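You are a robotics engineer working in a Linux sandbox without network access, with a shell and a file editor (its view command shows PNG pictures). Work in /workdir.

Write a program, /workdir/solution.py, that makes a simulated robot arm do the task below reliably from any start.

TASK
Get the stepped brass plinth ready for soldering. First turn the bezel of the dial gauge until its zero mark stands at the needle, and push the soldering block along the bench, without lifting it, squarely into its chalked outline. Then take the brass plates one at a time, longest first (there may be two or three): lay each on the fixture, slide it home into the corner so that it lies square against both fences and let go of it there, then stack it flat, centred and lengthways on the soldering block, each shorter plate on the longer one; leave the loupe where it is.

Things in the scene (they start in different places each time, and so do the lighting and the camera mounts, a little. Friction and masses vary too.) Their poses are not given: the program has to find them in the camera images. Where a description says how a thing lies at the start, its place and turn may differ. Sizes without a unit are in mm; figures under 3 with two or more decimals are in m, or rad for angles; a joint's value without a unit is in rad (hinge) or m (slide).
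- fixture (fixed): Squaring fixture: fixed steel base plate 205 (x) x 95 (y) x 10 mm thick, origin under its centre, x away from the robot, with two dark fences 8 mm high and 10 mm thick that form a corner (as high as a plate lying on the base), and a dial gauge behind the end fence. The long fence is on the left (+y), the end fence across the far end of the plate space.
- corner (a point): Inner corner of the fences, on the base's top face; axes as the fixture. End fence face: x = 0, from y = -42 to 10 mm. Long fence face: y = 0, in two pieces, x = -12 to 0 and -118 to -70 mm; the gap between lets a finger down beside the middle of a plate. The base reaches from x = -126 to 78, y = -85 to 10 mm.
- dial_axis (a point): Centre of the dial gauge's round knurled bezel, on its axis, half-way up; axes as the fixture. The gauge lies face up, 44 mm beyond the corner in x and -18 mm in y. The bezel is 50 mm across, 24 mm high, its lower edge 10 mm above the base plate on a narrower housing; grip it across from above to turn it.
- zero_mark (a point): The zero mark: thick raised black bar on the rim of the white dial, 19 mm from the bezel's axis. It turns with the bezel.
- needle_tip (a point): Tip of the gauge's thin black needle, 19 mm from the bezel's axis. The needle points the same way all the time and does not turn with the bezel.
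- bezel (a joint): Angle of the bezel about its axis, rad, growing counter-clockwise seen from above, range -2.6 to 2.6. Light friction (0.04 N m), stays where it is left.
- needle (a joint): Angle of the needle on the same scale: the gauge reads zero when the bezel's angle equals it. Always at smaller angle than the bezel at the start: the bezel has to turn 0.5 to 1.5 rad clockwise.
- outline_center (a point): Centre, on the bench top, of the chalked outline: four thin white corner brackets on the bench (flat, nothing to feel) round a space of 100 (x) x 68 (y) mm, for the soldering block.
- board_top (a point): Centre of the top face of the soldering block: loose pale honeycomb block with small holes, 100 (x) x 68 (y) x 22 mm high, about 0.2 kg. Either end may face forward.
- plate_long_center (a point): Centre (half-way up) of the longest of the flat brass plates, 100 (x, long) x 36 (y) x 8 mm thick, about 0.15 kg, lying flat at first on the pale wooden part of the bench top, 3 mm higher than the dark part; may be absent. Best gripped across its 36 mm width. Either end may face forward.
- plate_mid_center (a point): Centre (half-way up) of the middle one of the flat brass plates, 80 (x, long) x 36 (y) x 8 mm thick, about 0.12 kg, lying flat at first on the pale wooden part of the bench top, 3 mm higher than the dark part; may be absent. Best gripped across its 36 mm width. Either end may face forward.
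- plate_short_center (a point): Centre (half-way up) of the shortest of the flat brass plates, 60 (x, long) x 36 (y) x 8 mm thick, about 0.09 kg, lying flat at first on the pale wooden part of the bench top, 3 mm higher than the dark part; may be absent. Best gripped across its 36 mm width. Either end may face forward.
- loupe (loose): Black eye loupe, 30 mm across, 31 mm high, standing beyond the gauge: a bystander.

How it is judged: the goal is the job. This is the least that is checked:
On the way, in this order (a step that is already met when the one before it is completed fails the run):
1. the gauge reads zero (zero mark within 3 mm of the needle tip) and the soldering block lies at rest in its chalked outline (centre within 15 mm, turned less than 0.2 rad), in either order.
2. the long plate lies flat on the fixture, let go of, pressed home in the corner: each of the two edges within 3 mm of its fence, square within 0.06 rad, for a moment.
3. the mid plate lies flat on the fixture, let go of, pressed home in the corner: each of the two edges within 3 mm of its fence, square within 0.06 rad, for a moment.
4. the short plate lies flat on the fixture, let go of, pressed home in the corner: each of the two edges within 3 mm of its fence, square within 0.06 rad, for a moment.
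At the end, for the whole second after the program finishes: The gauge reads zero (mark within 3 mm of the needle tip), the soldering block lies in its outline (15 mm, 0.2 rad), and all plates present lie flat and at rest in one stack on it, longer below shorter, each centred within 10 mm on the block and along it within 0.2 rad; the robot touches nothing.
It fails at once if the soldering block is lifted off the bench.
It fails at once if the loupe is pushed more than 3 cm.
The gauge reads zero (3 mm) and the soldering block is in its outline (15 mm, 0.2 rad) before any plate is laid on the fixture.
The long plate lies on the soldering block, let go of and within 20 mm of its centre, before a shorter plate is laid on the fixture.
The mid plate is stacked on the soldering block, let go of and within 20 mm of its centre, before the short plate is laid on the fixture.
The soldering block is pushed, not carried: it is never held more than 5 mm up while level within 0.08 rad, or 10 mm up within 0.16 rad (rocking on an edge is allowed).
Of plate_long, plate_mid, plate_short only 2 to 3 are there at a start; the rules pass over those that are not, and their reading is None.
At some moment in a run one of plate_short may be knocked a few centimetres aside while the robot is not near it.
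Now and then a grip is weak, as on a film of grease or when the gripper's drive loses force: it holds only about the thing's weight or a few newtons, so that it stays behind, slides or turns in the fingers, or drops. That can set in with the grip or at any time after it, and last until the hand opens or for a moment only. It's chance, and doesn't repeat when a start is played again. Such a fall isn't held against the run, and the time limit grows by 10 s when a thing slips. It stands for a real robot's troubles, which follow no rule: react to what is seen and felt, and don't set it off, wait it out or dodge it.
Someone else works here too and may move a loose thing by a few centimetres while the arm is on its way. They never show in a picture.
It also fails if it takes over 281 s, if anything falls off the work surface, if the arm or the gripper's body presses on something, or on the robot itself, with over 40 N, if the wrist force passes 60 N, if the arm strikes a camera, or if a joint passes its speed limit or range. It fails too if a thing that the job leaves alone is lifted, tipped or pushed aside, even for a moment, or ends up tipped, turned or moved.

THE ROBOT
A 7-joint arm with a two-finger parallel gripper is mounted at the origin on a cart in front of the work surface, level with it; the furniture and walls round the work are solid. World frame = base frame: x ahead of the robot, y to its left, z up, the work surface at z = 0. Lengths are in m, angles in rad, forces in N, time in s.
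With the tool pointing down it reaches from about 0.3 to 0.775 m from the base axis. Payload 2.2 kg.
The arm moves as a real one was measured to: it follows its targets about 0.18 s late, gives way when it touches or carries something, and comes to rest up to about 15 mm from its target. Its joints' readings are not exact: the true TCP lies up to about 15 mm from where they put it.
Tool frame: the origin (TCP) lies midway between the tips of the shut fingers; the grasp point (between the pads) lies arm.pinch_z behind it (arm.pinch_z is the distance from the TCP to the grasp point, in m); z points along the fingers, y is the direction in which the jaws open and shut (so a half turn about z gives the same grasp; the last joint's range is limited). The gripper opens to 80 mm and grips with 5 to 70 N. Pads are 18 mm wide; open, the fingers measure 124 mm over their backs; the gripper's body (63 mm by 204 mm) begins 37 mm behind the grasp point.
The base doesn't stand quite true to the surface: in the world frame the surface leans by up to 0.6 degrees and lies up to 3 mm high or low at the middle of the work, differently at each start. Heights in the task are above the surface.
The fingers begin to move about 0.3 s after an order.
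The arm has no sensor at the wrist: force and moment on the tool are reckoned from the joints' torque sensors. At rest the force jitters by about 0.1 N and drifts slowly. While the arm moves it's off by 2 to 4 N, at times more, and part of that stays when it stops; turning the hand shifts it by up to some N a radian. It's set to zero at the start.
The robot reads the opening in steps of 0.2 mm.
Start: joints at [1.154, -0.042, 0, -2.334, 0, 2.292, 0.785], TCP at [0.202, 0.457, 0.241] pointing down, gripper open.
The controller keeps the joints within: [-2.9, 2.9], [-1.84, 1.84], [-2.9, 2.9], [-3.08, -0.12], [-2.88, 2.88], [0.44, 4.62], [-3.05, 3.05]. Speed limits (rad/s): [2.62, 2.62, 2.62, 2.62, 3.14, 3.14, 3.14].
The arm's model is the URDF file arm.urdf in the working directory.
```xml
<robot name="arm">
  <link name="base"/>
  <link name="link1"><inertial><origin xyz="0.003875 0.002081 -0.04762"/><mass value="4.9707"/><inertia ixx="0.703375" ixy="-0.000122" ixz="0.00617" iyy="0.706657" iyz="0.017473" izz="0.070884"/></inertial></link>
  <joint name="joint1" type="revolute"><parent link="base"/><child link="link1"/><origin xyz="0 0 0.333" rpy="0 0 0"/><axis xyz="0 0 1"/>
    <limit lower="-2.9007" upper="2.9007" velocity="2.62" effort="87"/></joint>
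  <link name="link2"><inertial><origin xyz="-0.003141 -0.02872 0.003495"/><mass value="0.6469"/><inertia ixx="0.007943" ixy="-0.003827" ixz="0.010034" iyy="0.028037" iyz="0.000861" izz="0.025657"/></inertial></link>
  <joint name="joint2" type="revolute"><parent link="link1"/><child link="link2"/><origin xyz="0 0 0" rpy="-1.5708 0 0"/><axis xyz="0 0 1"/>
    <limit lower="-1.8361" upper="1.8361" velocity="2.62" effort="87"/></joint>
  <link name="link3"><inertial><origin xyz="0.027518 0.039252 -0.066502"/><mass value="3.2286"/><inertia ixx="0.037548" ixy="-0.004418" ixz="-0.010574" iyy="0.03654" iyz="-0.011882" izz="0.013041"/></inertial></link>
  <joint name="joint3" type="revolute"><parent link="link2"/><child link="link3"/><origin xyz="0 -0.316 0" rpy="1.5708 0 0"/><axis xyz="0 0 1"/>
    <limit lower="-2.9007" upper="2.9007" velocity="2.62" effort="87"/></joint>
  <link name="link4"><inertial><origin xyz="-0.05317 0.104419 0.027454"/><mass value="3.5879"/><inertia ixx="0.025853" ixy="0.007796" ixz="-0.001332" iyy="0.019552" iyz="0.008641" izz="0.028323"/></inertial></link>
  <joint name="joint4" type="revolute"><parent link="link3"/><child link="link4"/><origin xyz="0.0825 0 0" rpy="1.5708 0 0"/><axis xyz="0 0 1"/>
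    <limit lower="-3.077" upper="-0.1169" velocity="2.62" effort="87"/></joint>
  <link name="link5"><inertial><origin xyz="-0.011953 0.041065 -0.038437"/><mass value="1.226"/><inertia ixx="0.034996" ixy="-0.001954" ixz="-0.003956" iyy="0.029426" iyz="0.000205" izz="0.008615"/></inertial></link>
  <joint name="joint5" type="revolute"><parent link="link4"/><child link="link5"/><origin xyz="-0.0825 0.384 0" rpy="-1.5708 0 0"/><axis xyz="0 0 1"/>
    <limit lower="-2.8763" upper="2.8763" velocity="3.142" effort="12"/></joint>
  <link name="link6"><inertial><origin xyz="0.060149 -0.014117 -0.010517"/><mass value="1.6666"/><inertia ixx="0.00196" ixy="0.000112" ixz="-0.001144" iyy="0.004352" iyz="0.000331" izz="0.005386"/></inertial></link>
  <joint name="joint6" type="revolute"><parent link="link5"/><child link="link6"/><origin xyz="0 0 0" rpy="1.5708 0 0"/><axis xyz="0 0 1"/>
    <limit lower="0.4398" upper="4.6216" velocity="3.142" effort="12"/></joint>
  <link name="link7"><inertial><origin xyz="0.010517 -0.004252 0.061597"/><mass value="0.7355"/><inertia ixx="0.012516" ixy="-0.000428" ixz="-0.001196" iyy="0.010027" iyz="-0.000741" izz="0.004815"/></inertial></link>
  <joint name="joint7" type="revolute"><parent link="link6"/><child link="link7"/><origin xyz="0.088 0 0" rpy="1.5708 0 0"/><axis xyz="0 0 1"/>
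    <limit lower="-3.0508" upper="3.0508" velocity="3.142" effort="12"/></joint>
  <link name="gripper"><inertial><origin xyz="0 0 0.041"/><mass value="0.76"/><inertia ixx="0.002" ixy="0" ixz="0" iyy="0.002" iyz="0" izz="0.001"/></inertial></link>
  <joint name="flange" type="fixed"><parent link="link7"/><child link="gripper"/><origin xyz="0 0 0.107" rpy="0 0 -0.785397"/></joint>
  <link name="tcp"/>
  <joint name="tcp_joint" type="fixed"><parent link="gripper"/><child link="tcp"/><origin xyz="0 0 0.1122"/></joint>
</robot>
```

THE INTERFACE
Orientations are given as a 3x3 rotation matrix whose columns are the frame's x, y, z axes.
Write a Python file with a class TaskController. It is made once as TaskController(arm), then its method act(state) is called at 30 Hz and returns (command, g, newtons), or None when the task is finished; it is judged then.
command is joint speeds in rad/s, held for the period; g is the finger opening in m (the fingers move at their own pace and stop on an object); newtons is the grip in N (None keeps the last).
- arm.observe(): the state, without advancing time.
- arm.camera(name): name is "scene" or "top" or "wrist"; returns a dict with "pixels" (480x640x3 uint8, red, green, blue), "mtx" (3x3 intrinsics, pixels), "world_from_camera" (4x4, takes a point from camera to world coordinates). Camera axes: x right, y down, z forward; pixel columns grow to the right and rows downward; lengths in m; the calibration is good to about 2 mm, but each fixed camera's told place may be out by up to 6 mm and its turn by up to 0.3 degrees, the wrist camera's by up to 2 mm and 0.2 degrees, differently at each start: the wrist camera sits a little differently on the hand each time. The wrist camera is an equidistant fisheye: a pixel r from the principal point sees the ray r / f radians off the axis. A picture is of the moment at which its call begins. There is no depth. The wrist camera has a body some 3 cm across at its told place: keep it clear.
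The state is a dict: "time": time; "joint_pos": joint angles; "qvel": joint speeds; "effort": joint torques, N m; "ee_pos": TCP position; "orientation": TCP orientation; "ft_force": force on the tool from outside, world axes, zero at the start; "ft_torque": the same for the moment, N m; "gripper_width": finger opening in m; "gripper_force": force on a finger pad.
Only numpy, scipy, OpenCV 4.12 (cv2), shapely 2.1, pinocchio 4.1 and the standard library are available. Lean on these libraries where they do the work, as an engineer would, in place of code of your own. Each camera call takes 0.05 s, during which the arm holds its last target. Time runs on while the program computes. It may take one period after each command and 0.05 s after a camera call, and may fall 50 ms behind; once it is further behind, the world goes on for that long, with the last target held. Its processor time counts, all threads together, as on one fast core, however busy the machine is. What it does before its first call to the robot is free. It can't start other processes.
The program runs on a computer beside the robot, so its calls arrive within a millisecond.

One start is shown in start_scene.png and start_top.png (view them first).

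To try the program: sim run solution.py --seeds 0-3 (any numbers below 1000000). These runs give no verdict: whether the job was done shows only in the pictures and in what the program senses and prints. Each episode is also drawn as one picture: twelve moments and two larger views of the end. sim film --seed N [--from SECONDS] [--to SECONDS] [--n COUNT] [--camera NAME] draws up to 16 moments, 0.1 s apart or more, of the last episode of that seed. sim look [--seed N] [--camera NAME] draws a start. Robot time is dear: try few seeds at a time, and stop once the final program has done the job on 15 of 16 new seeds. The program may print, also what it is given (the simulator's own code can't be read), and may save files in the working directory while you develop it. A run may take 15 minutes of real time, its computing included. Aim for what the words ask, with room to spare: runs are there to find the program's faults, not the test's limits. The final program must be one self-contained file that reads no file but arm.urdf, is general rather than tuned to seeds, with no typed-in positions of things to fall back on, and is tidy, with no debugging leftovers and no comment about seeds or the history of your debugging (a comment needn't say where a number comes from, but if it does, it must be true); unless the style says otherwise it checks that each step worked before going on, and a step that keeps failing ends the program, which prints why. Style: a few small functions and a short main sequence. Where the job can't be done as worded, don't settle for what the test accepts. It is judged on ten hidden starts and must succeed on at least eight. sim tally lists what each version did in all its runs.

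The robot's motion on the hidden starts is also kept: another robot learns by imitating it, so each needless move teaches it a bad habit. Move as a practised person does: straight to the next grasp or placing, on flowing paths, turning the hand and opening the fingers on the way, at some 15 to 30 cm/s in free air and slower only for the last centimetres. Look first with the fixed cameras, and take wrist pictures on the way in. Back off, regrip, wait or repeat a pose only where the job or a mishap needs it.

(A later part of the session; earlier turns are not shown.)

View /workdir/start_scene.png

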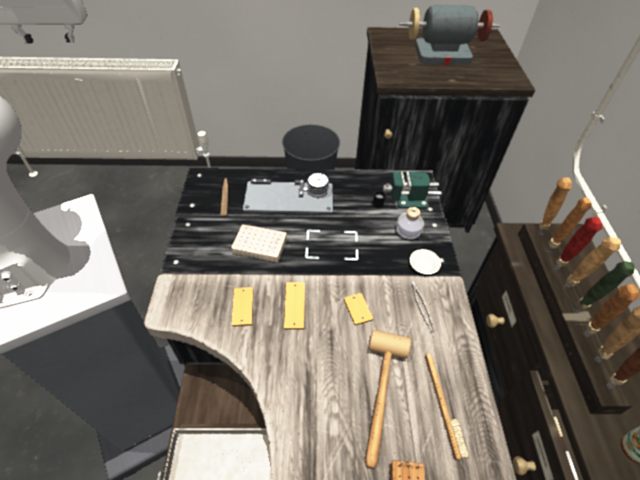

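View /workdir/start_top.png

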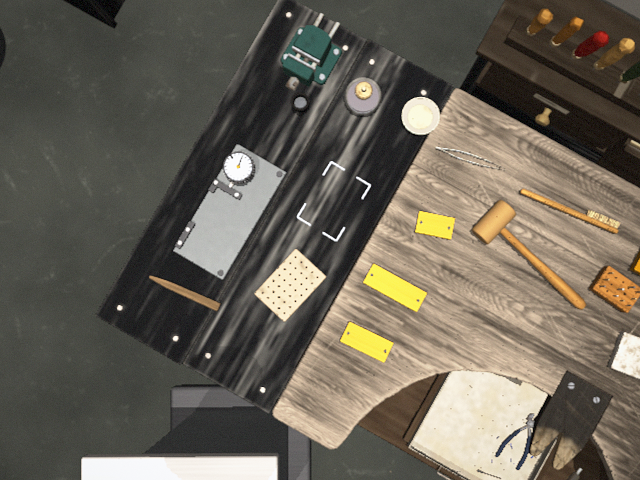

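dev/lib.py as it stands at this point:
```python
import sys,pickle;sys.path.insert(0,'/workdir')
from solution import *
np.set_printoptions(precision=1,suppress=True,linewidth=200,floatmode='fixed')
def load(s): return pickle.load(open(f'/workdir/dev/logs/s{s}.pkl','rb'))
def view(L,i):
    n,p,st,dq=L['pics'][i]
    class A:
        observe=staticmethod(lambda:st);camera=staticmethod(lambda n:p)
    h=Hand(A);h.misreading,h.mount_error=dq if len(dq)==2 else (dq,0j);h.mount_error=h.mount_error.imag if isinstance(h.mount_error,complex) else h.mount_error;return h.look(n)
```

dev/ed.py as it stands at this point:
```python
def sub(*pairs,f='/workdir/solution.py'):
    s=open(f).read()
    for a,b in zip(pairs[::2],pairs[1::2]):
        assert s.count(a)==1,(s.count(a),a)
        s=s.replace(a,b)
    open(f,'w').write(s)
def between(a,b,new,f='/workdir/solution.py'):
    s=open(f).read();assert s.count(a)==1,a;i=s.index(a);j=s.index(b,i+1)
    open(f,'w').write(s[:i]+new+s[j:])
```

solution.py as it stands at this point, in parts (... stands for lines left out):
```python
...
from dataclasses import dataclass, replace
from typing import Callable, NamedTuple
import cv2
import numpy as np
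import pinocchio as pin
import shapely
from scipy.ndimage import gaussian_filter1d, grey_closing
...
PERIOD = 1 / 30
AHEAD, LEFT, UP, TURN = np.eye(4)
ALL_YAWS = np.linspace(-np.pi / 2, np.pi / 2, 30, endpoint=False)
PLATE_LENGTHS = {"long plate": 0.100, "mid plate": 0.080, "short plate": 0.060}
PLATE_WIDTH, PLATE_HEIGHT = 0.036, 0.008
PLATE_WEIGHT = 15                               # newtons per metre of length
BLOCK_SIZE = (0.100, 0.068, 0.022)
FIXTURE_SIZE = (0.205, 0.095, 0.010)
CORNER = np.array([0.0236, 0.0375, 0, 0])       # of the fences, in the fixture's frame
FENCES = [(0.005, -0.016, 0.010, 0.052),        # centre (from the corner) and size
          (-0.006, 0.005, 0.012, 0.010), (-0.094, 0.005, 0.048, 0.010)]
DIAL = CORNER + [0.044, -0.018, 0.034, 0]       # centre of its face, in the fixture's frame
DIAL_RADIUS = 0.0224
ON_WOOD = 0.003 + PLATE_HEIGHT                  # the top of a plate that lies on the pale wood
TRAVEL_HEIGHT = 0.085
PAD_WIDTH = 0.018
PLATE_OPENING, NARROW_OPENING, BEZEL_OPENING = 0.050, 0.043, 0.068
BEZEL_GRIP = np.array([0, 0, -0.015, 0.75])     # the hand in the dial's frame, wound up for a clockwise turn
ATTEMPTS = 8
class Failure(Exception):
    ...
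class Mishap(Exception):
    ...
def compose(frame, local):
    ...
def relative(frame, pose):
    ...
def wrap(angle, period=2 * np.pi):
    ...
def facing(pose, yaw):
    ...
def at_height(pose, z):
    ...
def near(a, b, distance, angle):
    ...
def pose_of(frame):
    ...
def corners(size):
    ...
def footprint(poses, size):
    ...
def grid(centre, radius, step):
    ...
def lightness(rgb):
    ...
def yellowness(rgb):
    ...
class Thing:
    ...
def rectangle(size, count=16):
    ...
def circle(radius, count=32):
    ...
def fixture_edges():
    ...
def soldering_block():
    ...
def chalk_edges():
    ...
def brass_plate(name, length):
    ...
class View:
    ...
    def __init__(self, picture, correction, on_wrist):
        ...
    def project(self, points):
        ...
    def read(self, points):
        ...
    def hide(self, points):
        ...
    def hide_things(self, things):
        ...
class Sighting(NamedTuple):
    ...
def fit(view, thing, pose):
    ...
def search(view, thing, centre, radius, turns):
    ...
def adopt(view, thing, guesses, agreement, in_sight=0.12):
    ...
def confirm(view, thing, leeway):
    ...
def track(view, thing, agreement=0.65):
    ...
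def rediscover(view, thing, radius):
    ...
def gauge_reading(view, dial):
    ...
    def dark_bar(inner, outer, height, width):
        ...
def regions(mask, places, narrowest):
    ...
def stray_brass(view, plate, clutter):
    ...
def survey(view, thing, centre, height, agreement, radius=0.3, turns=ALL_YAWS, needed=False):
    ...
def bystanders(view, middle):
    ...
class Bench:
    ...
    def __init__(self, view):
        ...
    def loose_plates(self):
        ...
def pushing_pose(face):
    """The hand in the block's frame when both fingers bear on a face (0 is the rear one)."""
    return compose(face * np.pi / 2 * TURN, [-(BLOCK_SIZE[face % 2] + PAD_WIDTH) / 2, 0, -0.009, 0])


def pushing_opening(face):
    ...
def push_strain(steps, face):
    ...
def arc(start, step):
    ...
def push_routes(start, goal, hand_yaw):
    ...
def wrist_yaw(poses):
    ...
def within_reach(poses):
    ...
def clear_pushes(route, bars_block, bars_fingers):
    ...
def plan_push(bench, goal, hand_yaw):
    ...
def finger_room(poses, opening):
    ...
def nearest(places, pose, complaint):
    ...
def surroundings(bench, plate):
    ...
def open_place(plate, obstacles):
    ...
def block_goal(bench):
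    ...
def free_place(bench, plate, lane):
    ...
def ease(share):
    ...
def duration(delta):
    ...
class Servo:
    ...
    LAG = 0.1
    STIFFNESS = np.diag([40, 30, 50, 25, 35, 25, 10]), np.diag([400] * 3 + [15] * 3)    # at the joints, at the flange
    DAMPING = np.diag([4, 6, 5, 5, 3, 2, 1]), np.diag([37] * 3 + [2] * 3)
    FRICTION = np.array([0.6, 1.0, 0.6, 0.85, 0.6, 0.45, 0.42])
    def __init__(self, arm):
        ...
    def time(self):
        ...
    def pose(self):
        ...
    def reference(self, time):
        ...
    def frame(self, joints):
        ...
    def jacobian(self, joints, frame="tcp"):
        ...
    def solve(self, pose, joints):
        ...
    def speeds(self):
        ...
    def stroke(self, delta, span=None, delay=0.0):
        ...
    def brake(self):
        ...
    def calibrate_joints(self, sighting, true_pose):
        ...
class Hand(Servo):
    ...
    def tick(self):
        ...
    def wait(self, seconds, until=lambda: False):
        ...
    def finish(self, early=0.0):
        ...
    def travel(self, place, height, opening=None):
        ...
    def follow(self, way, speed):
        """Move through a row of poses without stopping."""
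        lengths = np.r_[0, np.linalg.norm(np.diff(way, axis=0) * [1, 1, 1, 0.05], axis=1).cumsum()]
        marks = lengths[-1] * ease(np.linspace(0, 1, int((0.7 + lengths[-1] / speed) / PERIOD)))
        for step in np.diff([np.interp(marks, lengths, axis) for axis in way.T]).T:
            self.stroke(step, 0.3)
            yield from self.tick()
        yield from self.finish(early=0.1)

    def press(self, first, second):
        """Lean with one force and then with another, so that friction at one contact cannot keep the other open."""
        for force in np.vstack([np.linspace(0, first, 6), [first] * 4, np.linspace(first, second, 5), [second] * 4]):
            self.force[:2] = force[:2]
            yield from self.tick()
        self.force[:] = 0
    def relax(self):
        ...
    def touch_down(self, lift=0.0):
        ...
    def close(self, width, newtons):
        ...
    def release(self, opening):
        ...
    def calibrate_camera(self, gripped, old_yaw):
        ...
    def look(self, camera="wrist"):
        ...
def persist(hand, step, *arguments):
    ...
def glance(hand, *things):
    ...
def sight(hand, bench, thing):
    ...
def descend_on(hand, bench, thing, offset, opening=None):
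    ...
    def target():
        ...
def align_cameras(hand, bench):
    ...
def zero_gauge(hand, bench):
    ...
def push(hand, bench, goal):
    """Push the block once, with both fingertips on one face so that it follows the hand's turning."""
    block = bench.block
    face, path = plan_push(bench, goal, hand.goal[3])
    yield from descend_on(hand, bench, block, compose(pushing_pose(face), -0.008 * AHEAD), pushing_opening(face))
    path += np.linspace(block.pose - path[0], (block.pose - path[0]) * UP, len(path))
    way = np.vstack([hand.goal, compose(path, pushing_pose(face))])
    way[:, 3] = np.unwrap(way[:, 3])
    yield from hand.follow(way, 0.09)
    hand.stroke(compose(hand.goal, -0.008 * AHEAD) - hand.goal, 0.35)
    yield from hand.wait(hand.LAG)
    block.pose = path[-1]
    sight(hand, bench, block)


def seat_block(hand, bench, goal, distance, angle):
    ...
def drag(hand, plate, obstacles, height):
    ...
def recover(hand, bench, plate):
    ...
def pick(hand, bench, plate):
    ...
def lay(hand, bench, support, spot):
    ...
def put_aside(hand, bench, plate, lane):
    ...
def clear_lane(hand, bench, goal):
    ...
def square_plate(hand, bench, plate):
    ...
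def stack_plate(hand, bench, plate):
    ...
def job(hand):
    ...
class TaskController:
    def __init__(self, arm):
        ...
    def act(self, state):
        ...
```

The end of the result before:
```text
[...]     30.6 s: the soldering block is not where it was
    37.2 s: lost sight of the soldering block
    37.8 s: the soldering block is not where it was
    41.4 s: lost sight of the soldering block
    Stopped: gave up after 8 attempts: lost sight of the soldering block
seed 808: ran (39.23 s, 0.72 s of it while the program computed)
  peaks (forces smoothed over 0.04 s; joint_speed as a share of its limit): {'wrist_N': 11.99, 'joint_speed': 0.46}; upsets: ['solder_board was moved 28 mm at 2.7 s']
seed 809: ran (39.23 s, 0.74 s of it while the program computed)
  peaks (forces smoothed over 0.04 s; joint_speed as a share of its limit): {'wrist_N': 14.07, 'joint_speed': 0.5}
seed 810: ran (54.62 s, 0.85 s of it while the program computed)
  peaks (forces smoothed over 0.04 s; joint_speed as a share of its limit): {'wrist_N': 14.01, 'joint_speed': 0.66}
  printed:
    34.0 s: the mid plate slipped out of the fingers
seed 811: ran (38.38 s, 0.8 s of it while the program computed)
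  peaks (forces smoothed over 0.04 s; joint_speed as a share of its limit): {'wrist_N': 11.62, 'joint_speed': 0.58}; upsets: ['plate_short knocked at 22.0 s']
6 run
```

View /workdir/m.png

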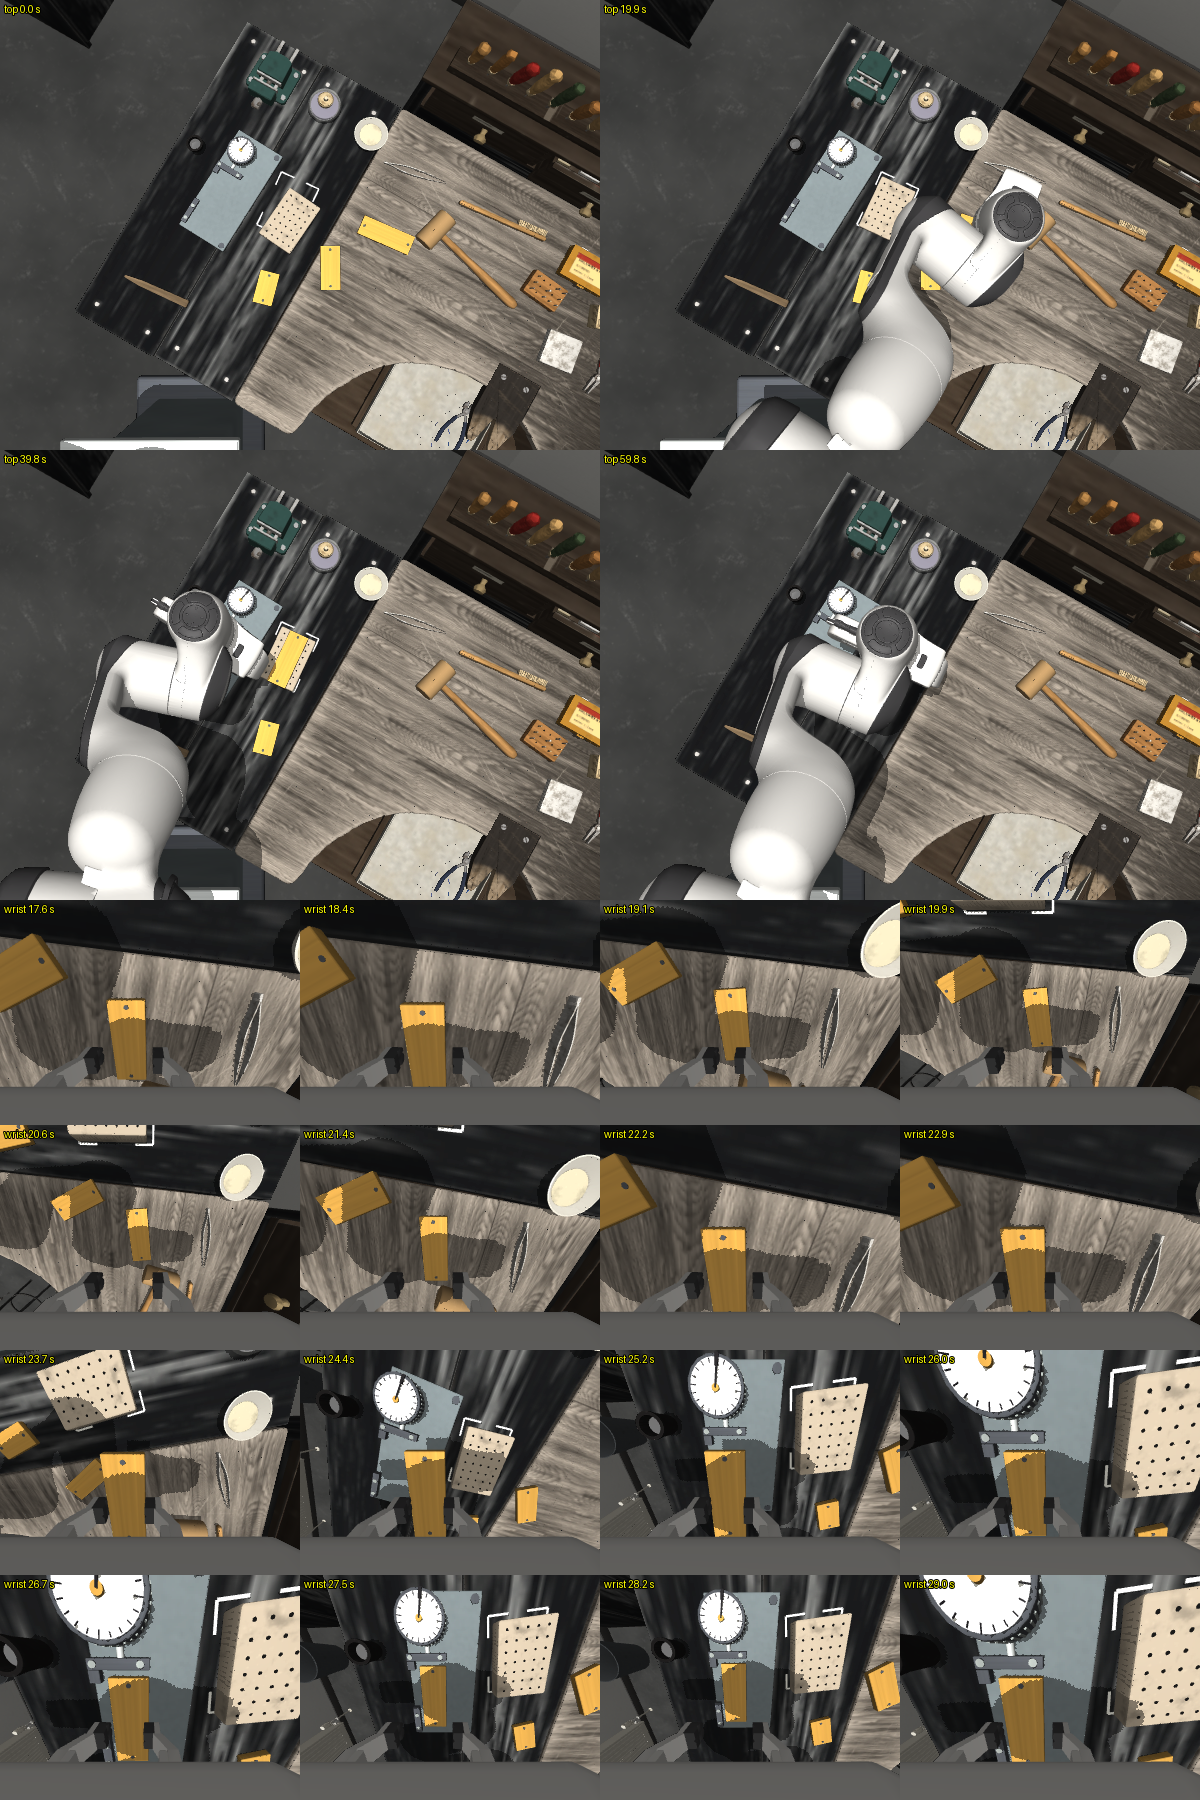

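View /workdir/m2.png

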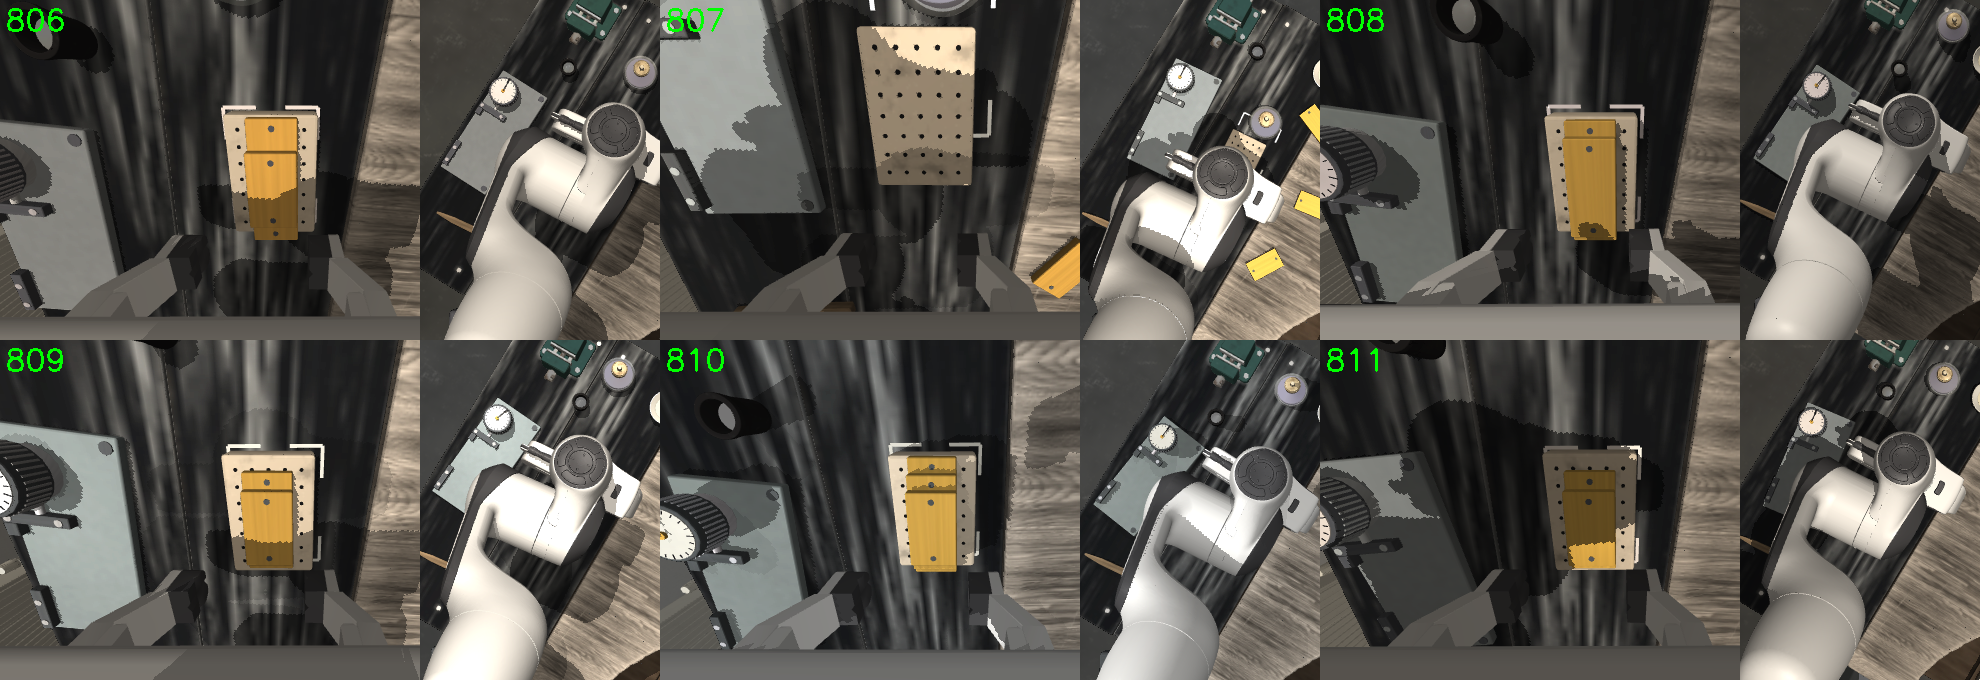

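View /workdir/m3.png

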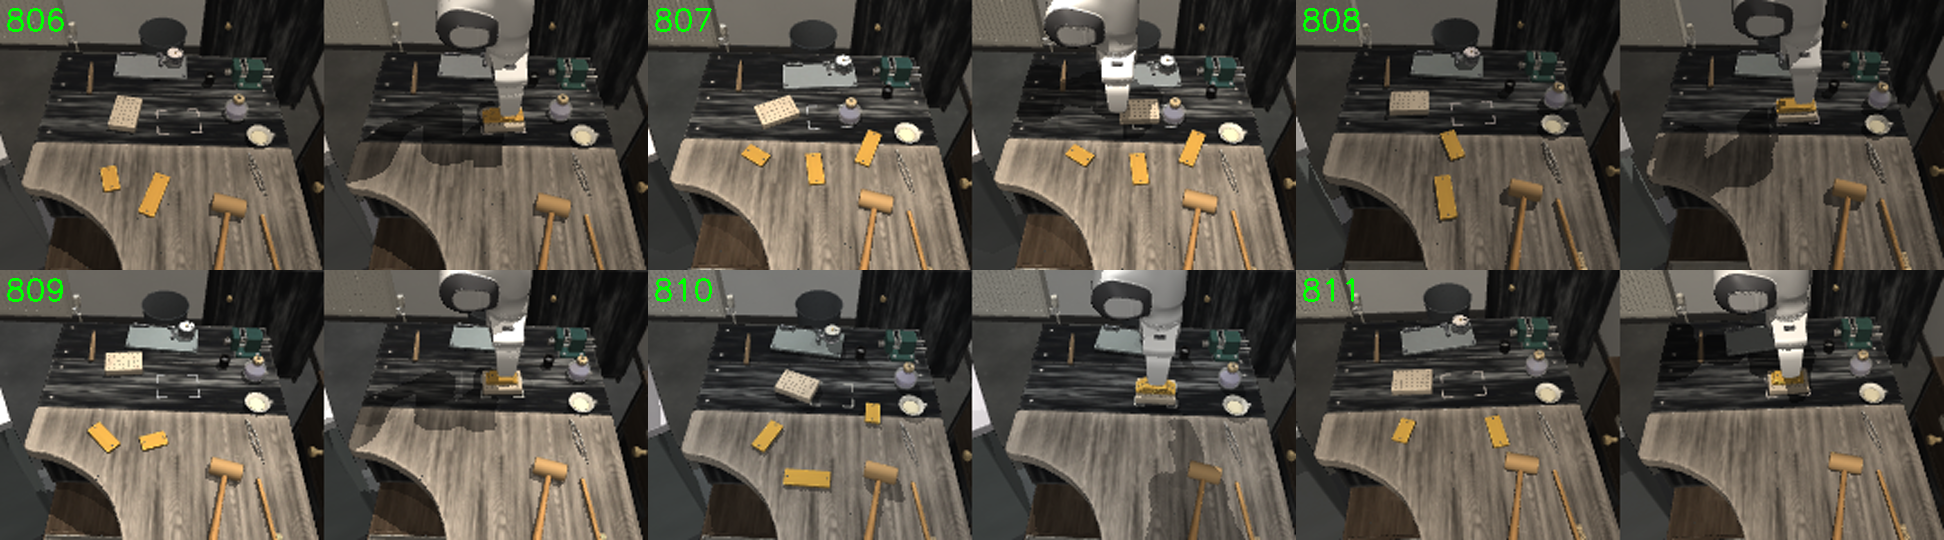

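```bash
cd /workdir; md5sum solution.py; for s in 807 810 409 410 206 802; do f=$(sim look --seed $s --camera top | awk '{print $2}'); cp $f dev/top/$s.png; done
cat > dev/ts3.py <<'E'
from lib import *
from multiprocessing import Pool
L,P=pickle.load(open('/workdir/dev/p1.pkl','rb'))
def bench(s):
    im=cv2.imread(f'/workdir/dev/top/{s}.png')
    def V(f):
        K=P['top'][0]['mtx'].copy();K[0,0]*=f;return View(dict(P['top'][0],pixels=im[...,::-1].copy(),mtx=K),np.eye(4),False)
    v=V(.986);m=np.r_[v.eye - v.axes[:, 2] * v.eye[2] / v.axes[2, 2], 0];T=Thing('f',FIXTURE_SIZE,fixture_edges());adopt(v,T,search(v,T,m+.01*UP,.3,ALL_YAWS),0)
    fs=np.arange(.96,1.015,.004);a=np.array([fit(V(f),T,T.pose).agreement for f in fs]);f=fs[a>a.max()-.02].mean()
    pl=grid(m+.04*UP,.32,.002);c=np.nan_to_num(cv2.blur(V(f).read(pl),(3,3)));lamp=regions((c[...,2]>1.06*c[...,1])&(c[...,0]>.97*c[...,1])&(c[...,2]>70),pl,5)
    lamp=max(shapely.get_parts(lamp),key=shapely.area,default=None)
    return Bench(V(f)),lamp and lamp.convex_hull.centroid
def one(s):
    b,lamp=bench(s);seat=footprint(b.outline.pose,BLOCK_SIZE);o=dict(s=s,pale=seat.distance(b.pale)*1e3,pa=seat.intersection(b.pale).area*1e6,cl=seat.distance(b.clutter)*1e3,ca=seat.intersection(b.clutter).area*1e6,pick=999,push=999,stack=999,nolamp=lamp is None)
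    if lamp:
        body=lambda p:1e3*np.min(lamp.distance(footprint(p,(.063,.204))))
        o['pick']=min(body(p.pose) for p in b.plates);o['stack']=body(b.outline.pose)
        try:
            g=block_goal(b);lane=(seat|footprint(b.block.pose,BLOCK_SIZE)).convex_hull;y=-.7
            for p in b.plates:
                if lane.distance(footprint(p.pose,p.size))<.003 or seat.intersects(finger_room(p.pose,.05)):p.pose=free_place(b,p,lane);o['pick']=min(o['pick'],body(p.pose))
            while not near(b.block.pose,g,.006,.08):
                f,path=plan_push(b,g,y);h=compose(path,pushing_pose(f));y=wrist_yaw(h[-1]);b.block.pose=path[-1];o['push']=min(o['push'],body(h))
        except Failure as e:print(s,e)
    return o
if __name__=='__main__':
    R=Pool(4).map(one,[*range(1,71),*range(600,760),807,810,409,410,206,802]);print(len(R),'no lamp found',sum(r['nolamp'] for r in R))
    for k,sg in(('pale',1),('pa',-1),('cl',1),('ca',-1),('pick',1),('push',1),('stack',1)):print(k,[(r['s'],round(float(r[k]))) for r in sorted(R,key=lambda r:sg*r[k])[:9]])
E
OMP_NUM_THREADS=1 python3 dev/ts3.py
```

```text
49f76e7a186f4b080a4701fd3fc7c097  solution.py
236 no lamp found 39
pale [(618, 25), (70, 25), (65, 25), (52, 25), (747, 26), (704, 26), (5, 27), (27, 27), (2, 27)]
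pa [(1, 0), (2, 0), (3, 0), (4, 0), (5, 0), (6, 0), (7, 0), (8, 0), (9, 0)]
cl [(807, 10), (70, 17), (21, 22), (758, 28), (718, 29), (748, 29), (49, 31), (16, 32), (708, 35)]
ca [(1, 0), (2, 0), (3, 0), (4, 0), (5, 0), (6, 0), (7, 0), (8, 0), (9, 0)]
pick [(12, 11), (206, 21), (600, 32), (807, 35), (410, 37), (730, 42), (57, 57), (712, 61), (20, 64)]
push [(746, 0), (698, 32), (741, 33), (701, 38), (619, 40), (12, 40), (730, 41), (8, 42), (718, 42)]
stack [(807, 10), (47, 57), (741, 61), (661, 87), (699, 91), (612, 98), (698, 103), (701, 108), (29, 109)]
```

```bash
cd /workdir/dev; python3 - <<'E'
from ed import *
sub('''"""Move through a row of poses without stopping."""''','''"""Move through a row of poses without stopping, unless something stands firm. True if the hand got through."""
        unloaded = self.state["ft_force"].copy()''',
'''            self.stroke(step, 0.3)
            yield from self.tick()
        yield from self.finish(early=0.1)
''','''            self.stroke(step, 0.3)
            yield from self.tick()
            if np.linalg.norm(self.state["ft_force"] - unloaded) > 14:
                self.brake()
                self.relax()
                yield from self.finish()
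                return False
        yield from self.finish(early=0.1)
        return True
''',
'''    yield from hand.follow(way, 0.09)
''','''    arrived = yield from hand.follow(way, 0.09)
    block.pose = compose(hand.goal, relative(pushing_pose(face), np.zeros(4)))
''',
'''    block.pose = path[-1]
    sight(hand, bench, block)
''','''    sight(hand, bench, block)
    if not arrived:
        raise Mishap("something stands firm in the block's way")
''')
E
cd ..; awk 'length>120' solution.py; python3 - <<'E'
import sys;sys.path.insert(0,'dev')
from lib import *
for s in (25,40,8,12,20,21,52,70,71,72,73,74,201,204,303,305):
    L=load(s);T=np.array([t[0] for t in L['ticks']]);F=np.array([t[3] for t in L['ticks']]);S=[e[0] for e in L['ev'] if e[1]=='see' and e[3]=='W'];o=[]
    for e in L['ev']:
        if e[1]=='RES block':
            t0=max(t for t in S if t<e[0]-.01)+.35;f=F[(T>=t0)&(T<=e[0])]
            if len(f):o.append(np.linalg.norm(f-f[0],axis=1).max())
    print(s,np.array(o),end='; ')
E
echo; sim run solution.py --seeds 807
```

```text
25 [3.7]; 40 [3.6 3.7]; 8 [6.2 3.2]; 12 [5.0]; 20 [6.3 6.2]; 21 [4.6 4.7]; 52 [3.1 6.7]; 70 [5.7]; 71 [8.7]; 72 [4.8]; 73 [6.8]; 74 [4.7 5.5]; 201 [ 5.0 14.7]; 204 [5.9]; 303 [7.0]; 305 [4.3]; 
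seed 807: ran (38.66 s, 1.91 s of it while the program computed)
  peaks (forces smoothed over 0.04 s; joint_speed as a share of its limit): {'wrist_N': 19.58, 'joint_speed': 0.66}; upsets: ['solder_board was moved 32 mm at 3.3 s']
  printed:
    18.0 s: something stands firm in the block's way
    20.8 s: something stands firm in the block's way
    23.6 s: something stands firm in the block's way
    26.3 s: something stands firm in the block's way
    29.1 s: something stands firm in the block's way
    31.8 s: something stands firm in the block's way
    34.6 s: something stands firm in the block's way
    37.3 s: something stands firm in the block's way
    Stopped: gave up after 8 attempts: something stands firm in the block's way
seed 807 drawn, picture: /workdir/pics/film_80_807.png
1 run
```

```bash
cd /workdir; python3 dev/show.py 201 ev 11.6 16.1 | grep -v ' T '; python3 dev/show.py 201 t 13.9 16.1 2;  python3 dev/show.py 201 ev 0 0 | head -1
```

```text
== seed 201
11.69   #8 W soldering block ok  [ 553.4 -212.3   20.3  -72.1] d [ 2.1  0.7  2.2 -3.4] slope [ 0.6 -1.3] 1.00 0.70 n2
11.69 RES block [ -9.9  37.0  20.3 343.3]
11.69 >> push
11.69 plan 3 [ 553.4 -212.3   20.3  -72.1] [ 547.6 -250.1   22.0 -415.4] goal [ 547.6 -250.1   22.0 -415.4]
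13.76   #10 W soldering block ok  [ 549.7 -217.0   19.9  -73.5] d [-3.7 -4.7 -0.4 -1.4] slope [-0.1 -0.6] 0.96 1.00 n2
14.14   #11 W soldering block ok  [ 549.8 -216.7   19.9  -72.8] d [0.1 0.3 0.0 0.6] slope [-0.2 -0.8] 0.99 1.00 n2
16.06   #12 W soldering block ok  [ 546.8 -252.6   21.0 -417.8] d [-0.7 -2.5 -0.6 -2.4] slope [-2.2 -0.6] 0.95 0.92 n2
16.06 RES block [ 0.4 -2.6 21.0 -2.4]
16.06 >> square_plate long plate
13.91 [  556.8  -161.5    84.8 -1637.0] err [-0.1 -0.0 -0.0  1.5] F [1.2 1.1 0.6] w 73.9 f 0.0 o 74
13.97 [  556.4  -161.6    83.7 -1641.4] err [-0.3 -0.3  0.5  1.6] F [1.3 1.2 2.1] w 73.9 f 0.0 o 74
14.04 [  555.4  -162.1    79.7 -1642.8] err [-0.8 -0.5  0.6  0.5] F [0.4 0.9 2.1] w 73.9 f 0.0 o 74
14.11 [  554.6  -163.2    72.4 -1644.9] err [-1.0 -0.3  0.4 -1.2] F [0.5 1.5 2.3] w 73.9 f 0.0 o 74
14.22 [  553.4  -164.9    54.1 -1646.9] err [-1.2 -0.1 -0.2 -2.6] F [1.7 1.3 0.9] w 73.9 f 0.0 o 74
14.29 [  552.9  -165.3    43.2 -1646.7] err [-0.8 -0.6  0.2 -2.4] F [ 0.9  1.1 -0.0] w 73.9 f 0.0 o 74
14.36 [  553.4  -165.5    33.6 -1646.7] err [-0.6 -0.1  1.4 -2.5] F [0.9 1.3 0.9] w 73.9 f 0.0 o 74
14.43 [  554.1  -165.7    24.8 -1646.7] err [-0.4  0.6  1.8 -2.6] F [1.1 1.9 0.6] w 73.9 f 0.0 o 74
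14.49 [  553.8  -165.6    17.1 -1646.7] err [-0.4  0.3  0.8 -2.8] F [ 0.4  2.1 -0.1] w 73.9 f 0.0 o 74
14.56 [  553.0  -165.3    11.7 -1646.5] err [-0.5 -0.6 -0.7 -2.7] F [-0.9 -4.3 13.1] w 73.9 f 8.8 o 74
14.62 [  553.7  -165.6    11.8 -1645.1] err [-0.3  0.1  0.9 -1.4] F [0.2 0.5 2.3] w 73.9 f 0.2 o 74
14.69 [  553.9  -165.6    11.8 -1645.0] err [-0.2  0.3  0.9 -1.4] F [0.6 0.2 1.0] w 73.9 f 0.0 o 74
14.76 [  553.9  -165.6    11.7 -1645.0] err [-0.3  0.3  0.8 -1.4] F [0.5 0.1 3.1] w 73.9 f 0.9 o 74
14.82 [  553.9  -165.7    11.7 -1645.1] err [-0.4  0.3  0.8 -1.4] F [-0.2  0.1  3.2] w 73.9 f 0.9 o 74
14.89 [  553.8  -165.9    11.7 -1643.8] err [-0.9  0.3  0.8 -0.2] F [-1.4  0.6  3.2] w 73.9 f 0.9 o 74
14.96 [  553.8  -166.5    11.7 -1642.6] err [-1.5  0.3  0.8  1.0] F [-1.0 -0.2  2.7] w 73.9 f 0.5 o 74
15.03 [  553.8  -168.4    11.5 -1644.4] err [-1.9  0.4  0.6 -0.2] F [-0.8  0.4  2.1] w 73.9 f 0.3 o 74
15.09 [  554.0  -171.6    11.0 -1650.4] err [-1.3  0.4  0.1  0.1] F [-1.7 -0.2  2.0] w 73.9 f 1.1 o 74
15.16 [  554.7  -175.0    10.8 -1667.4] err [-1.6  0.2 -0.3  3.2] F [-2.2 -0.4  1.5] w 73.9 f 1.1 o 74
15.22 [  556.1  -178.4    10.8 -1699.2] err [-1.5 -0.1 -0.4  3.6] F [-0.3  0.6  1.2] w 73.9 f 0.7 o 74
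15.29 [  557.7  -182.5    10.8 -1737.8] err [-2.0 -0.6 -0.6  8.3] F [-1.3  1.6  0.9] w 73.9 f 0.7 o 74
15.36 [  559.4  -187.2    10.8 -1777.8] err [-1.7 -0.6 -0.8  9.8] F [-0.2  0.8  0.9] w 73.9 f 0.6 o 74
15.43 [  560.8  -192.1    10.8 -1819.2] err [-1.2 -0.6 -1.0  9.8] F [-0.1  0.7  1.2] w 73.9 f 0.6 o 74
15.49 [  562.0  -196.9    10.9 -1859.2] err [-0.3 -0.3 -1.1  4.7] F [-0.4  0.4  1.0] w 73.9 f 0.5 o 74
15.56 [  562.9  -201.0    10.9 -1894.6] err [-0.0 -0.3 -1.2  4.8] F [-1.3  1.3  0.2] w 73.9 f 0.4 o 74
15.62 [  563.6  -204.5    11.0 -1924.7] err [-0.2 -0.5 -1.3  8.2] F [-0.4  1.2 -1.1] w 73.9 f 0.3 o 74
15.69 [  564.1  -207.1    11.1 -1949.2] err [-0.2 -0.4 -1.3  6.8] F [-0.8  1.2 -0.4] w 73.9 f 0.3 o 74
15.76 [  564.5  -209.0    11.3 -1966.6] err [-0.1 -0.3 -1.2  5.3] F [-1.1  1.1  0.5] w 73.9 f 0.3 o 74
15.82 [  564.6  -210.2    11.8 -1977.1] err [ 0.2 -0.1 -0.8  2.9] F [-0.4  0.6  0.2] w 73.9 f 0.3 o 74
15.89 [  564.8  -210.7    12.0 -1982.3] err [ 0.1 -0.1 -0.6  2.9] F [-0.9  0.6  0.7] w 73.9 f 0.3 o 74
15.96 [  564.8  -210.7    12.0 -1984.2] err [ 0.0 -0.2 -0.6  1.8] F [-1.0  0.7  1.0] w 73.9 f 0.3 o 74
16.02 [  564.8  -210.7    12.0 -1984.3] err [ 0.0 -0.2 -0.6  1.8] F [-0.9  0.5  1.0] w 73.9 f 0.2 o 74
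== seed 201
```

```bash
cd /workdir/dev; python3 - <<'E'
from ed import *
sub('np.linalg.norm(self.state["ft_force"] - unloaded) > 14','np.hypot(*(self.state["ft_force"] - unloaded)[:2]) > 14',
'PAD_WIDTH) / 2, 0, -0.009, 0]','PAD_WIDTH) / 2, 0, -0.0075, 0]')
E
cd ..; awk 'length>120' solution.py; python3 - <<'E'
import ast,re
s=open('solution.py').read();t=ast.parse(s)
names=[n.name for n in ast.walk(t) if isinstance(n,(ast.FunctionDef,ast.ClassDef))]+re.findall(r'\b[A-Z][A-Z_]+\b',s)
print('used once:',{n for n in names if len(re.findall(r'\b'+n+r'\b',s))<2}, len(s.splitlines()))
E
sed -n '/^class Hand/,/^def drag/p;/^def square_plate/,$p' solution.py
```

```text
used once: {'INTER_LINEAR', 'act', 'CHAIN_APPROX_SIMPLE', 'THRESH_OTSU', 'MORPH_ELLIPSE', 'TM_CCORR', 'LOCAL_WORLD_ALIGNED', 'RETR_EXTERNAL', 'TaskController', 'MORPH_OPEN'} 963
class Hand(Servo):
    """The arm's skills: moving, feeling, gripping and looking."""

    opening, grip = 0.08, 40
    held, hold = None, np.zeros(4)      # the plate in the fingers and its pose in the hand's frame
    mount_error = 0.0                   # how far to the left of its true place the wrist camera is told to be
    usual_lift = 0.0                    # running mean of the upward force on the hand

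    def tick(self):
        yield self.speeds(), self.opening, self.grip
        self.usual_lift += 0.04 * (self.state["ft_force"][2] - self.usual_lift)
        if self.held and self.state["gripper_width"] < PLATE_WIDTH - 0.004:
            lost, self.held = self.held, None
            lost.pose[2], lost.astray = min(lost.pose[2], ON_WOOD), True
            raise Mishap(f"the {lost.name} slipped out of the fingers")
        if self.held:
            self.held.pose = compose(self.pose, self.hold)

    def wait(self, seconds, until=lambda: False):
        end = self.time + seconds
        while self.time < end and not until():
            yield from self.tick()

    def finish(self, early=0.0):
        """Run until the strokes under way have this long left."""
        while any(start + span - early > self.time for _, start, span in self.strokes):
            yield from self.tick()

    def travel(self, place, height, opening=None):
        """Rise and cross to above a place in one sweep, setting the fingers on the way, until nearly there."""
        rise = (height - self.goal[2]) * UP
        across = (np.r_[place[:3], wrist_yaw(place)] - self.goal) * (1 - UP)
        self.stroke(across, delay=0.4 * duration(rise) if rise[2] > 0.02 else 0)
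        self.stroke(rise, duration(rise if rise[2] > 0 else across + rise))
        yield from self.wait(0.25)
        self.opening = opening or self.opening
        yield from self.finish(early=0.18)

    def follow(self, way, speed):
        """Move through a row of poses without stopping, unless something stands firm. True if the hand got through."""
        unloaded = self.state["ft_force"].copy()
        lengths = np.r_[0, np.linalg.norm(np.diff(way, axis=0) * [1, 1, 1, 0.05], axis=1).cumsum()]
        marks = lengths[-1] * ease(np.linspace(0, 1, int((0.7 + lengths[-1] / speed) / PERIOD)))
        for step in np.diff([np.interp(marks, lengths, axis) for axis in way.T]).T:
            self.stroke(step, 0.3)
            yield from self.tick()
            if np.hypot(*(self.state["ft_force"] - unloaded)[:2]) > 14:
                self.brake()
                self.relax()
                yield from self.finish()
                return False
        yield from self.finish(early=0.1)
        return True

    def press(self, first, second):
        """Lean with one force and then with another, so that friction at one contact cannot keep the other open."""
        for force in np.vstack([np.linspace(0, first, 6), [first] * 4, np.linspace(first, second, 5), [second] * 4]):
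            self.force[:2] = force[:2]
            yield from self.tick()
        self.force[:] = 0

    def relax(self):
        """Stop straining against whatever the hand touches."""
        self.trim[:] = 0
        self.stroke((self.pose - self.goal) * (1 - TURN), 0.3)

    def touch_down(self, lift=0.0):
        """Let a descent run out slowly until the fingers, or what they hold, meet something."""
        yield from self.finish(early=0.12)
        lowest = self.goal[2] - 0.04
        while self.state["ft_force"][2] - self.usual_lift < 2.5:
            if self.goal[2] < lowest:
                raise Mishap("the hand felt nothing under it")
            self.stroke(-0.014 * PERIOD * UP, 3 * PERIOD)
            yield from self.tick()
        self.stroke((self.pose[2] + lift - self.goal[2]) * UP, 0.3)

    def close(self, width, newtons):
        self.opening, self.grip = 0.0, newtons
        yield from self.wait(0.4)
        yield from self.wait(0.8, lambda: self.state["gripper_force"] > 0.7 * newtons)
        if abs(self.state["gripper_width"] - width) > 0.004:
            raise Mishap("the fingers did not close on what they should")
        if self.state["gripper_force"] < 0.5 * newtons:
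            raise Mishap("the grip is weak")

    def release(self, opening):
        self.held, self.hold, self.force, self.opening = None, np.zeros(4), np.zeros(3), opening
        yield from self.wait(1.5, lambda: self.state["gripper_width"] > opening - 0.003)

    def calibrate_camera(self, gripped, old_yaw):
        """Blame the wrist camera's mount for how far to one side it sees a thing that is gripped."""
        aside = relative(self.pose, gripped) * LEFT
        self.mount_error += aside[1]
        shift = compose(old_yaw * TURN, aside)      # this much was wrongly blamed on the joints
        self.misreading += np.linalg.pinv(self.jacobian(self.state["joint_pos"]))[:, :3] @ shift[:3]

    def look(self, camera="wrist"):
        state, picture = self.arm.observe(), self.arm.camera(camera)
        if camera != "wrist":
            return View(picture, np.eye(4), False)
        frame = self.frame(state["joint_pos"] + self.misreading)
        view = View(picture, frame @ np.linalg.inv(self.frame(state["joint_pos"])), True)
        view.eye += frame[:3, 1] * self.mount_error
        view.pixels[425:] = np.nan      # the gripper's body
        finger = np.array([[x, state["gripper_width"] / 2 + y, z, 0] for x in (-0.012, 0.012)
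                           for y, z in ((-0.002, 0), (0.014, 0), (0.03, 0.045), (-0.002, 0.045))])
        for side in (1, -1):
            view.hide(compose(pose_of(frame), finger * [1, side, 1, 1]))
        return view


# ---------------------------------------------------------------- the job

def persist(hand, step, *arguments):
    """Run a step, beginning it again after a mishap."""
    for _ in range(ATTEMPTS):
        try:
            return (yield from step(hand, *arguments))
        except Mishap as mishap:
            reason = str(mishap)
            print(f"{hand.time:.1f} s: {reason}")
            hand.brake()
            if not hand.held and not hand.opening:
                yield from hand.release(max(PLATE_OPENING, hand.state["gripper_width"] + 0.014))
    raise Failure(f"gave up after {ATTEMPTS} attempts: {reason}")


def glance(hand, *things):
    """Before setting out, see from above whether things have moved. The arm may hide them."""
    view = hand.look("top")
    for thing in things:
        adopt(view, thing, search(view, thing, thing.pose, 0.06, np.linspace(-0.5, 0.5, 11)), 0.9)


def sight(hand, bench, thing):
    """Update a thing's pose, and how the plate in the fingers is held, from a wrist picture."""
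    view = hand.look()
    if hand.held and track(view, hand.held, 0.92):
        hand.hold = relative(hand.pose, hand.held.pose) * (AHEAD + UP)
    for level, plate in enumerate(bench.stack, 1):
        plate.pose = bench.block.pose + level * PLATE_HEIGHT * UP
    view.hide_things(set(bench.loose_plates if thing in bench.plates else bench.plates) - {thing})
    if not (hand.held and confirm(view, thing, 0.0025) or track(view, thing)):
        thing.astray = not rediscover(view, thing, 0.1)
        raise Mishap(f"lost sight of the {thing.name}" if thing.astray else f"the {thing.name} is not where it was")


def descend_on(hand, bench, thing, offset, opening=None):
    """Bring the hand, or the plate in it, down to a pose in a thing's frame, looking twice on the way."""
    def target():
        pose = compose(thing.pose, offset - hand.hold)
        return np.r_[pose[:3], wrist_yaw(pose)]

    yield from hand.travel(target(), max(TRAVEL_HEIGHT, target()[2] + 0.04), opening)
    for leeway in (0.02, 0.006):
        sight(hand, bench, thing)
        if not near(target(), hand.goal, leeway, 10 * leeway):
            raise Mishap(f"the {thing.name} is not where it was")
        hand.stroke((target() - hand.goal) * (1 - UP), 0.45)
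        hand.stroke((target() - hand.goal) * UP)
        yield from hand.finish(early=0.45)
    yield from hand.finish(early=0.12)


def align_cameras(hand, bench):
    """Fly in over the fixture and make the wrist camera agree with the top camera about it."""
    surveyed, fixture = bench.fixture.pose, replace(bench.fixture, may_lean=True)
    yield from hand.travel(compose(surveyed, [0.01, 0.01, 0, BEZEL_GRIP[3]]), 0.14, BEZEL_OPENING)
    view = hand.look()
    guesses = [search(view, fixture, surveyed + z * UP, 0.04, [0])[0] for z in (-0.012, 0, 0.012)]
    if not adopt(view, fixture, guesses, 0.62):
        raise Mishap("the wrist camera does not see the fixture")
    hand.calibrate_joints(fit(view, fixture, fixture.pose), surveyed)


def zero_gauge(hand, bench):
    """Grip the bezel and turn its mark onto the needle."""
    dial = bench.dial
    if hand.goal[2] > dial.pose[2]:
        hand.stroke(compose(dial.pose, BEZEL_GRIP + 0.045 * UP) - hand.goal)
        yield from hand.finish(early=0.15)
    reading = gauge_reading(hand.look(), dial)
    hand.stroke(compose(dial.pose, BEZEL_GRIP) - hand.goal)
    yield from hand.finish(early=0.2)
    yield from hand.close(dial.size[0], 20)
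    for _ in range(2):
        yaw = hand.pose[3]
        hand.stroke(-reading * TURN)
        yield from hand.finish()
        reading = gauge_reading(hand.look(), dial)
        hand.calibrate_camera(dial.pose, yaw)
        if not 0.05 < abs(reading) < 0.3:
            break
    hand.relax()
    yield from hand.release(BEZEL_OPENING)
    if abs(gauge_reading(hand.look(), dial)) > 0.08:
        raise Mishap("the gauge does not read zero")


def push(hand, bench, goal):
    """Push the block once, with both fingertips on one face so that it follows the hand's turning."""
    block = bench.block
    face, path = plan_push(bench, goal, hand.goal[3])
    yield from descend_on(hand, bench, block, compose(pushing_pose(face), -0.008 * AHEAD), pushing_opening(face))
    path += np.linspace(block.pose - path[0], (block.pose - path[0]) * UP, len(path))
    way = np.vstack([hand.goal, compose(path, pushing_pose(face))])
    way[:, 3] = np.unwrap(way[:, 3])
    arrived = yield from hand.follow(way, 0.09)
    block.pose = compose(hand.goal, relative(pushing_pose(face), np.zeros(4)))
    hand.stroke(compose(hand.goal, -0.008 * AHEAD) - hand.goal, 0.35)
    yield from hand.wait(hand.LAG)
    sight(hand, bench, block)
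    if not arrived:
        raise Mishap("something stands firm in the block's way")


def seat_block(hand, bench, goal, distance, angle):
    """Push the block until it lies within a distance and an angle of its goal."""
    for _ in range(ATTEMPTS):
        if near(bench.block.pose, goal, distance, angle):
            return
        glance(hand, bench.block, *bench.loose_plates)
        yield from clear_lane(hand, bench, goal)
        yield from push(hand, bench, goal)
    raise Failure("the block will not go into its outline")


def drag(hand, plate, obstacles, height):
def square_plate(hand, bench, plate):
    """Lay a plate on the fixture, slide it home against both fences and let go of it."""
    fixture, inward = bench.fixture, AHEAD + LEFT
    home = CORNER + [-plate.size[0] / 2, -PLATE_WIDTH / 2, PLATE_HEIGHT, 0]
    yield from pick(hand, bench, plate)
    if np.any(abs(relative(fixture.pose, plate.pose) - home) > [0.01, 0.01, 0.003, 0.15]):
        yield from lay(hand, bench, fixture, home - 0.006 * inward)
    hand.stroke((compose(fixture.pose, home - hand.hold + 0.002 * inward) - hand.goal) * (1 - UP), 0.7)
    yield from hand.finish(early=0.2)
    yield from hand.press(*compose(fixture.pose * TURN, np.array([8 * AHEAD, 6 * LEFT])))
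    hand.relax()
    yield from hand.release(PLATE_OPENING)
    yield from hand.wait(0.2)
    sight(hand, bench, plate)
    if np.any(abs(relative(fixture.pose, plate.pose) - home) > [0.0025, 0.002, 0.004, 0.03]):
        raise Mishap(f"the {plate.name} does not lie home in the corner")


def stack_plate(hand, bench, plate):
    """Lay a plate centred and lengthways on top of the block's stack."""
    block, spot = bench.block, PLATE_HEIGHT * (len(bench.stack) + 1) * UP
    block.pose = facing(block.pose, bench.fixture.pose[3])
    yield from pick(hand, bench, plate)
    hand.stroke(compose(hand.goal, -0.002 * (AHEAD + LEFT)) - hand.goal, 0.3)      # clear of the fences
    yield from lay(hand, bench, block, spot)
    yield from hand.release(PLATE_OPENING)
    # On the stack its sides run into those of the plate below, so the top face with its pins is the better guide.
    top = replace(plate, skirt=np.where(plate.skirt == 0, 0, np.nan), may_lean=False)
    if track(hand.look(), top):
        plate.pose = top.pose
    else:
        sight(hand, bench, plate)       # a plate that has turned over in a fall shows no pins
    if np.any(abs(relative(block.pose, plate.pose) - spot) > [0.005, 0.005, 0.007, 0.08]):
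        raise Mishap(f"the {plate.name} does not lie centred on the block")
    bench.stack.append(plate)


def job(hand):
    bench = Bench(hand.look("top"))
    goal = block_goal(bench)
    yield from persist(hand, align_cameras, bench)
    yield from persist(hand, zero_gauge, bench)
    yield from persist(hand, seat_block, bench, goal, 0.006, 0.08)
    for plate in bench.plates:
        yield from persist(hand, square_plate, bench, plate)
        yield from persist(hand, stack_plate, bench, plate)
        yield from persist(hand, seat_block, bench, goal, 0.014, 0.15)      # in case it has been moved
    hand.stroke(0.06 * UP)
    yield from hand.finish()


class TaskController:
    def __init__(self, arm):
        self.hand = Hand(arm)
        self.commands = job(self.hand)

    def act(self, state):
        self.hand.state = state
        try:
            return next(self.commands, None)
        except Failure as failure:
            print(f"Stopped: {failure}")
            return None
```

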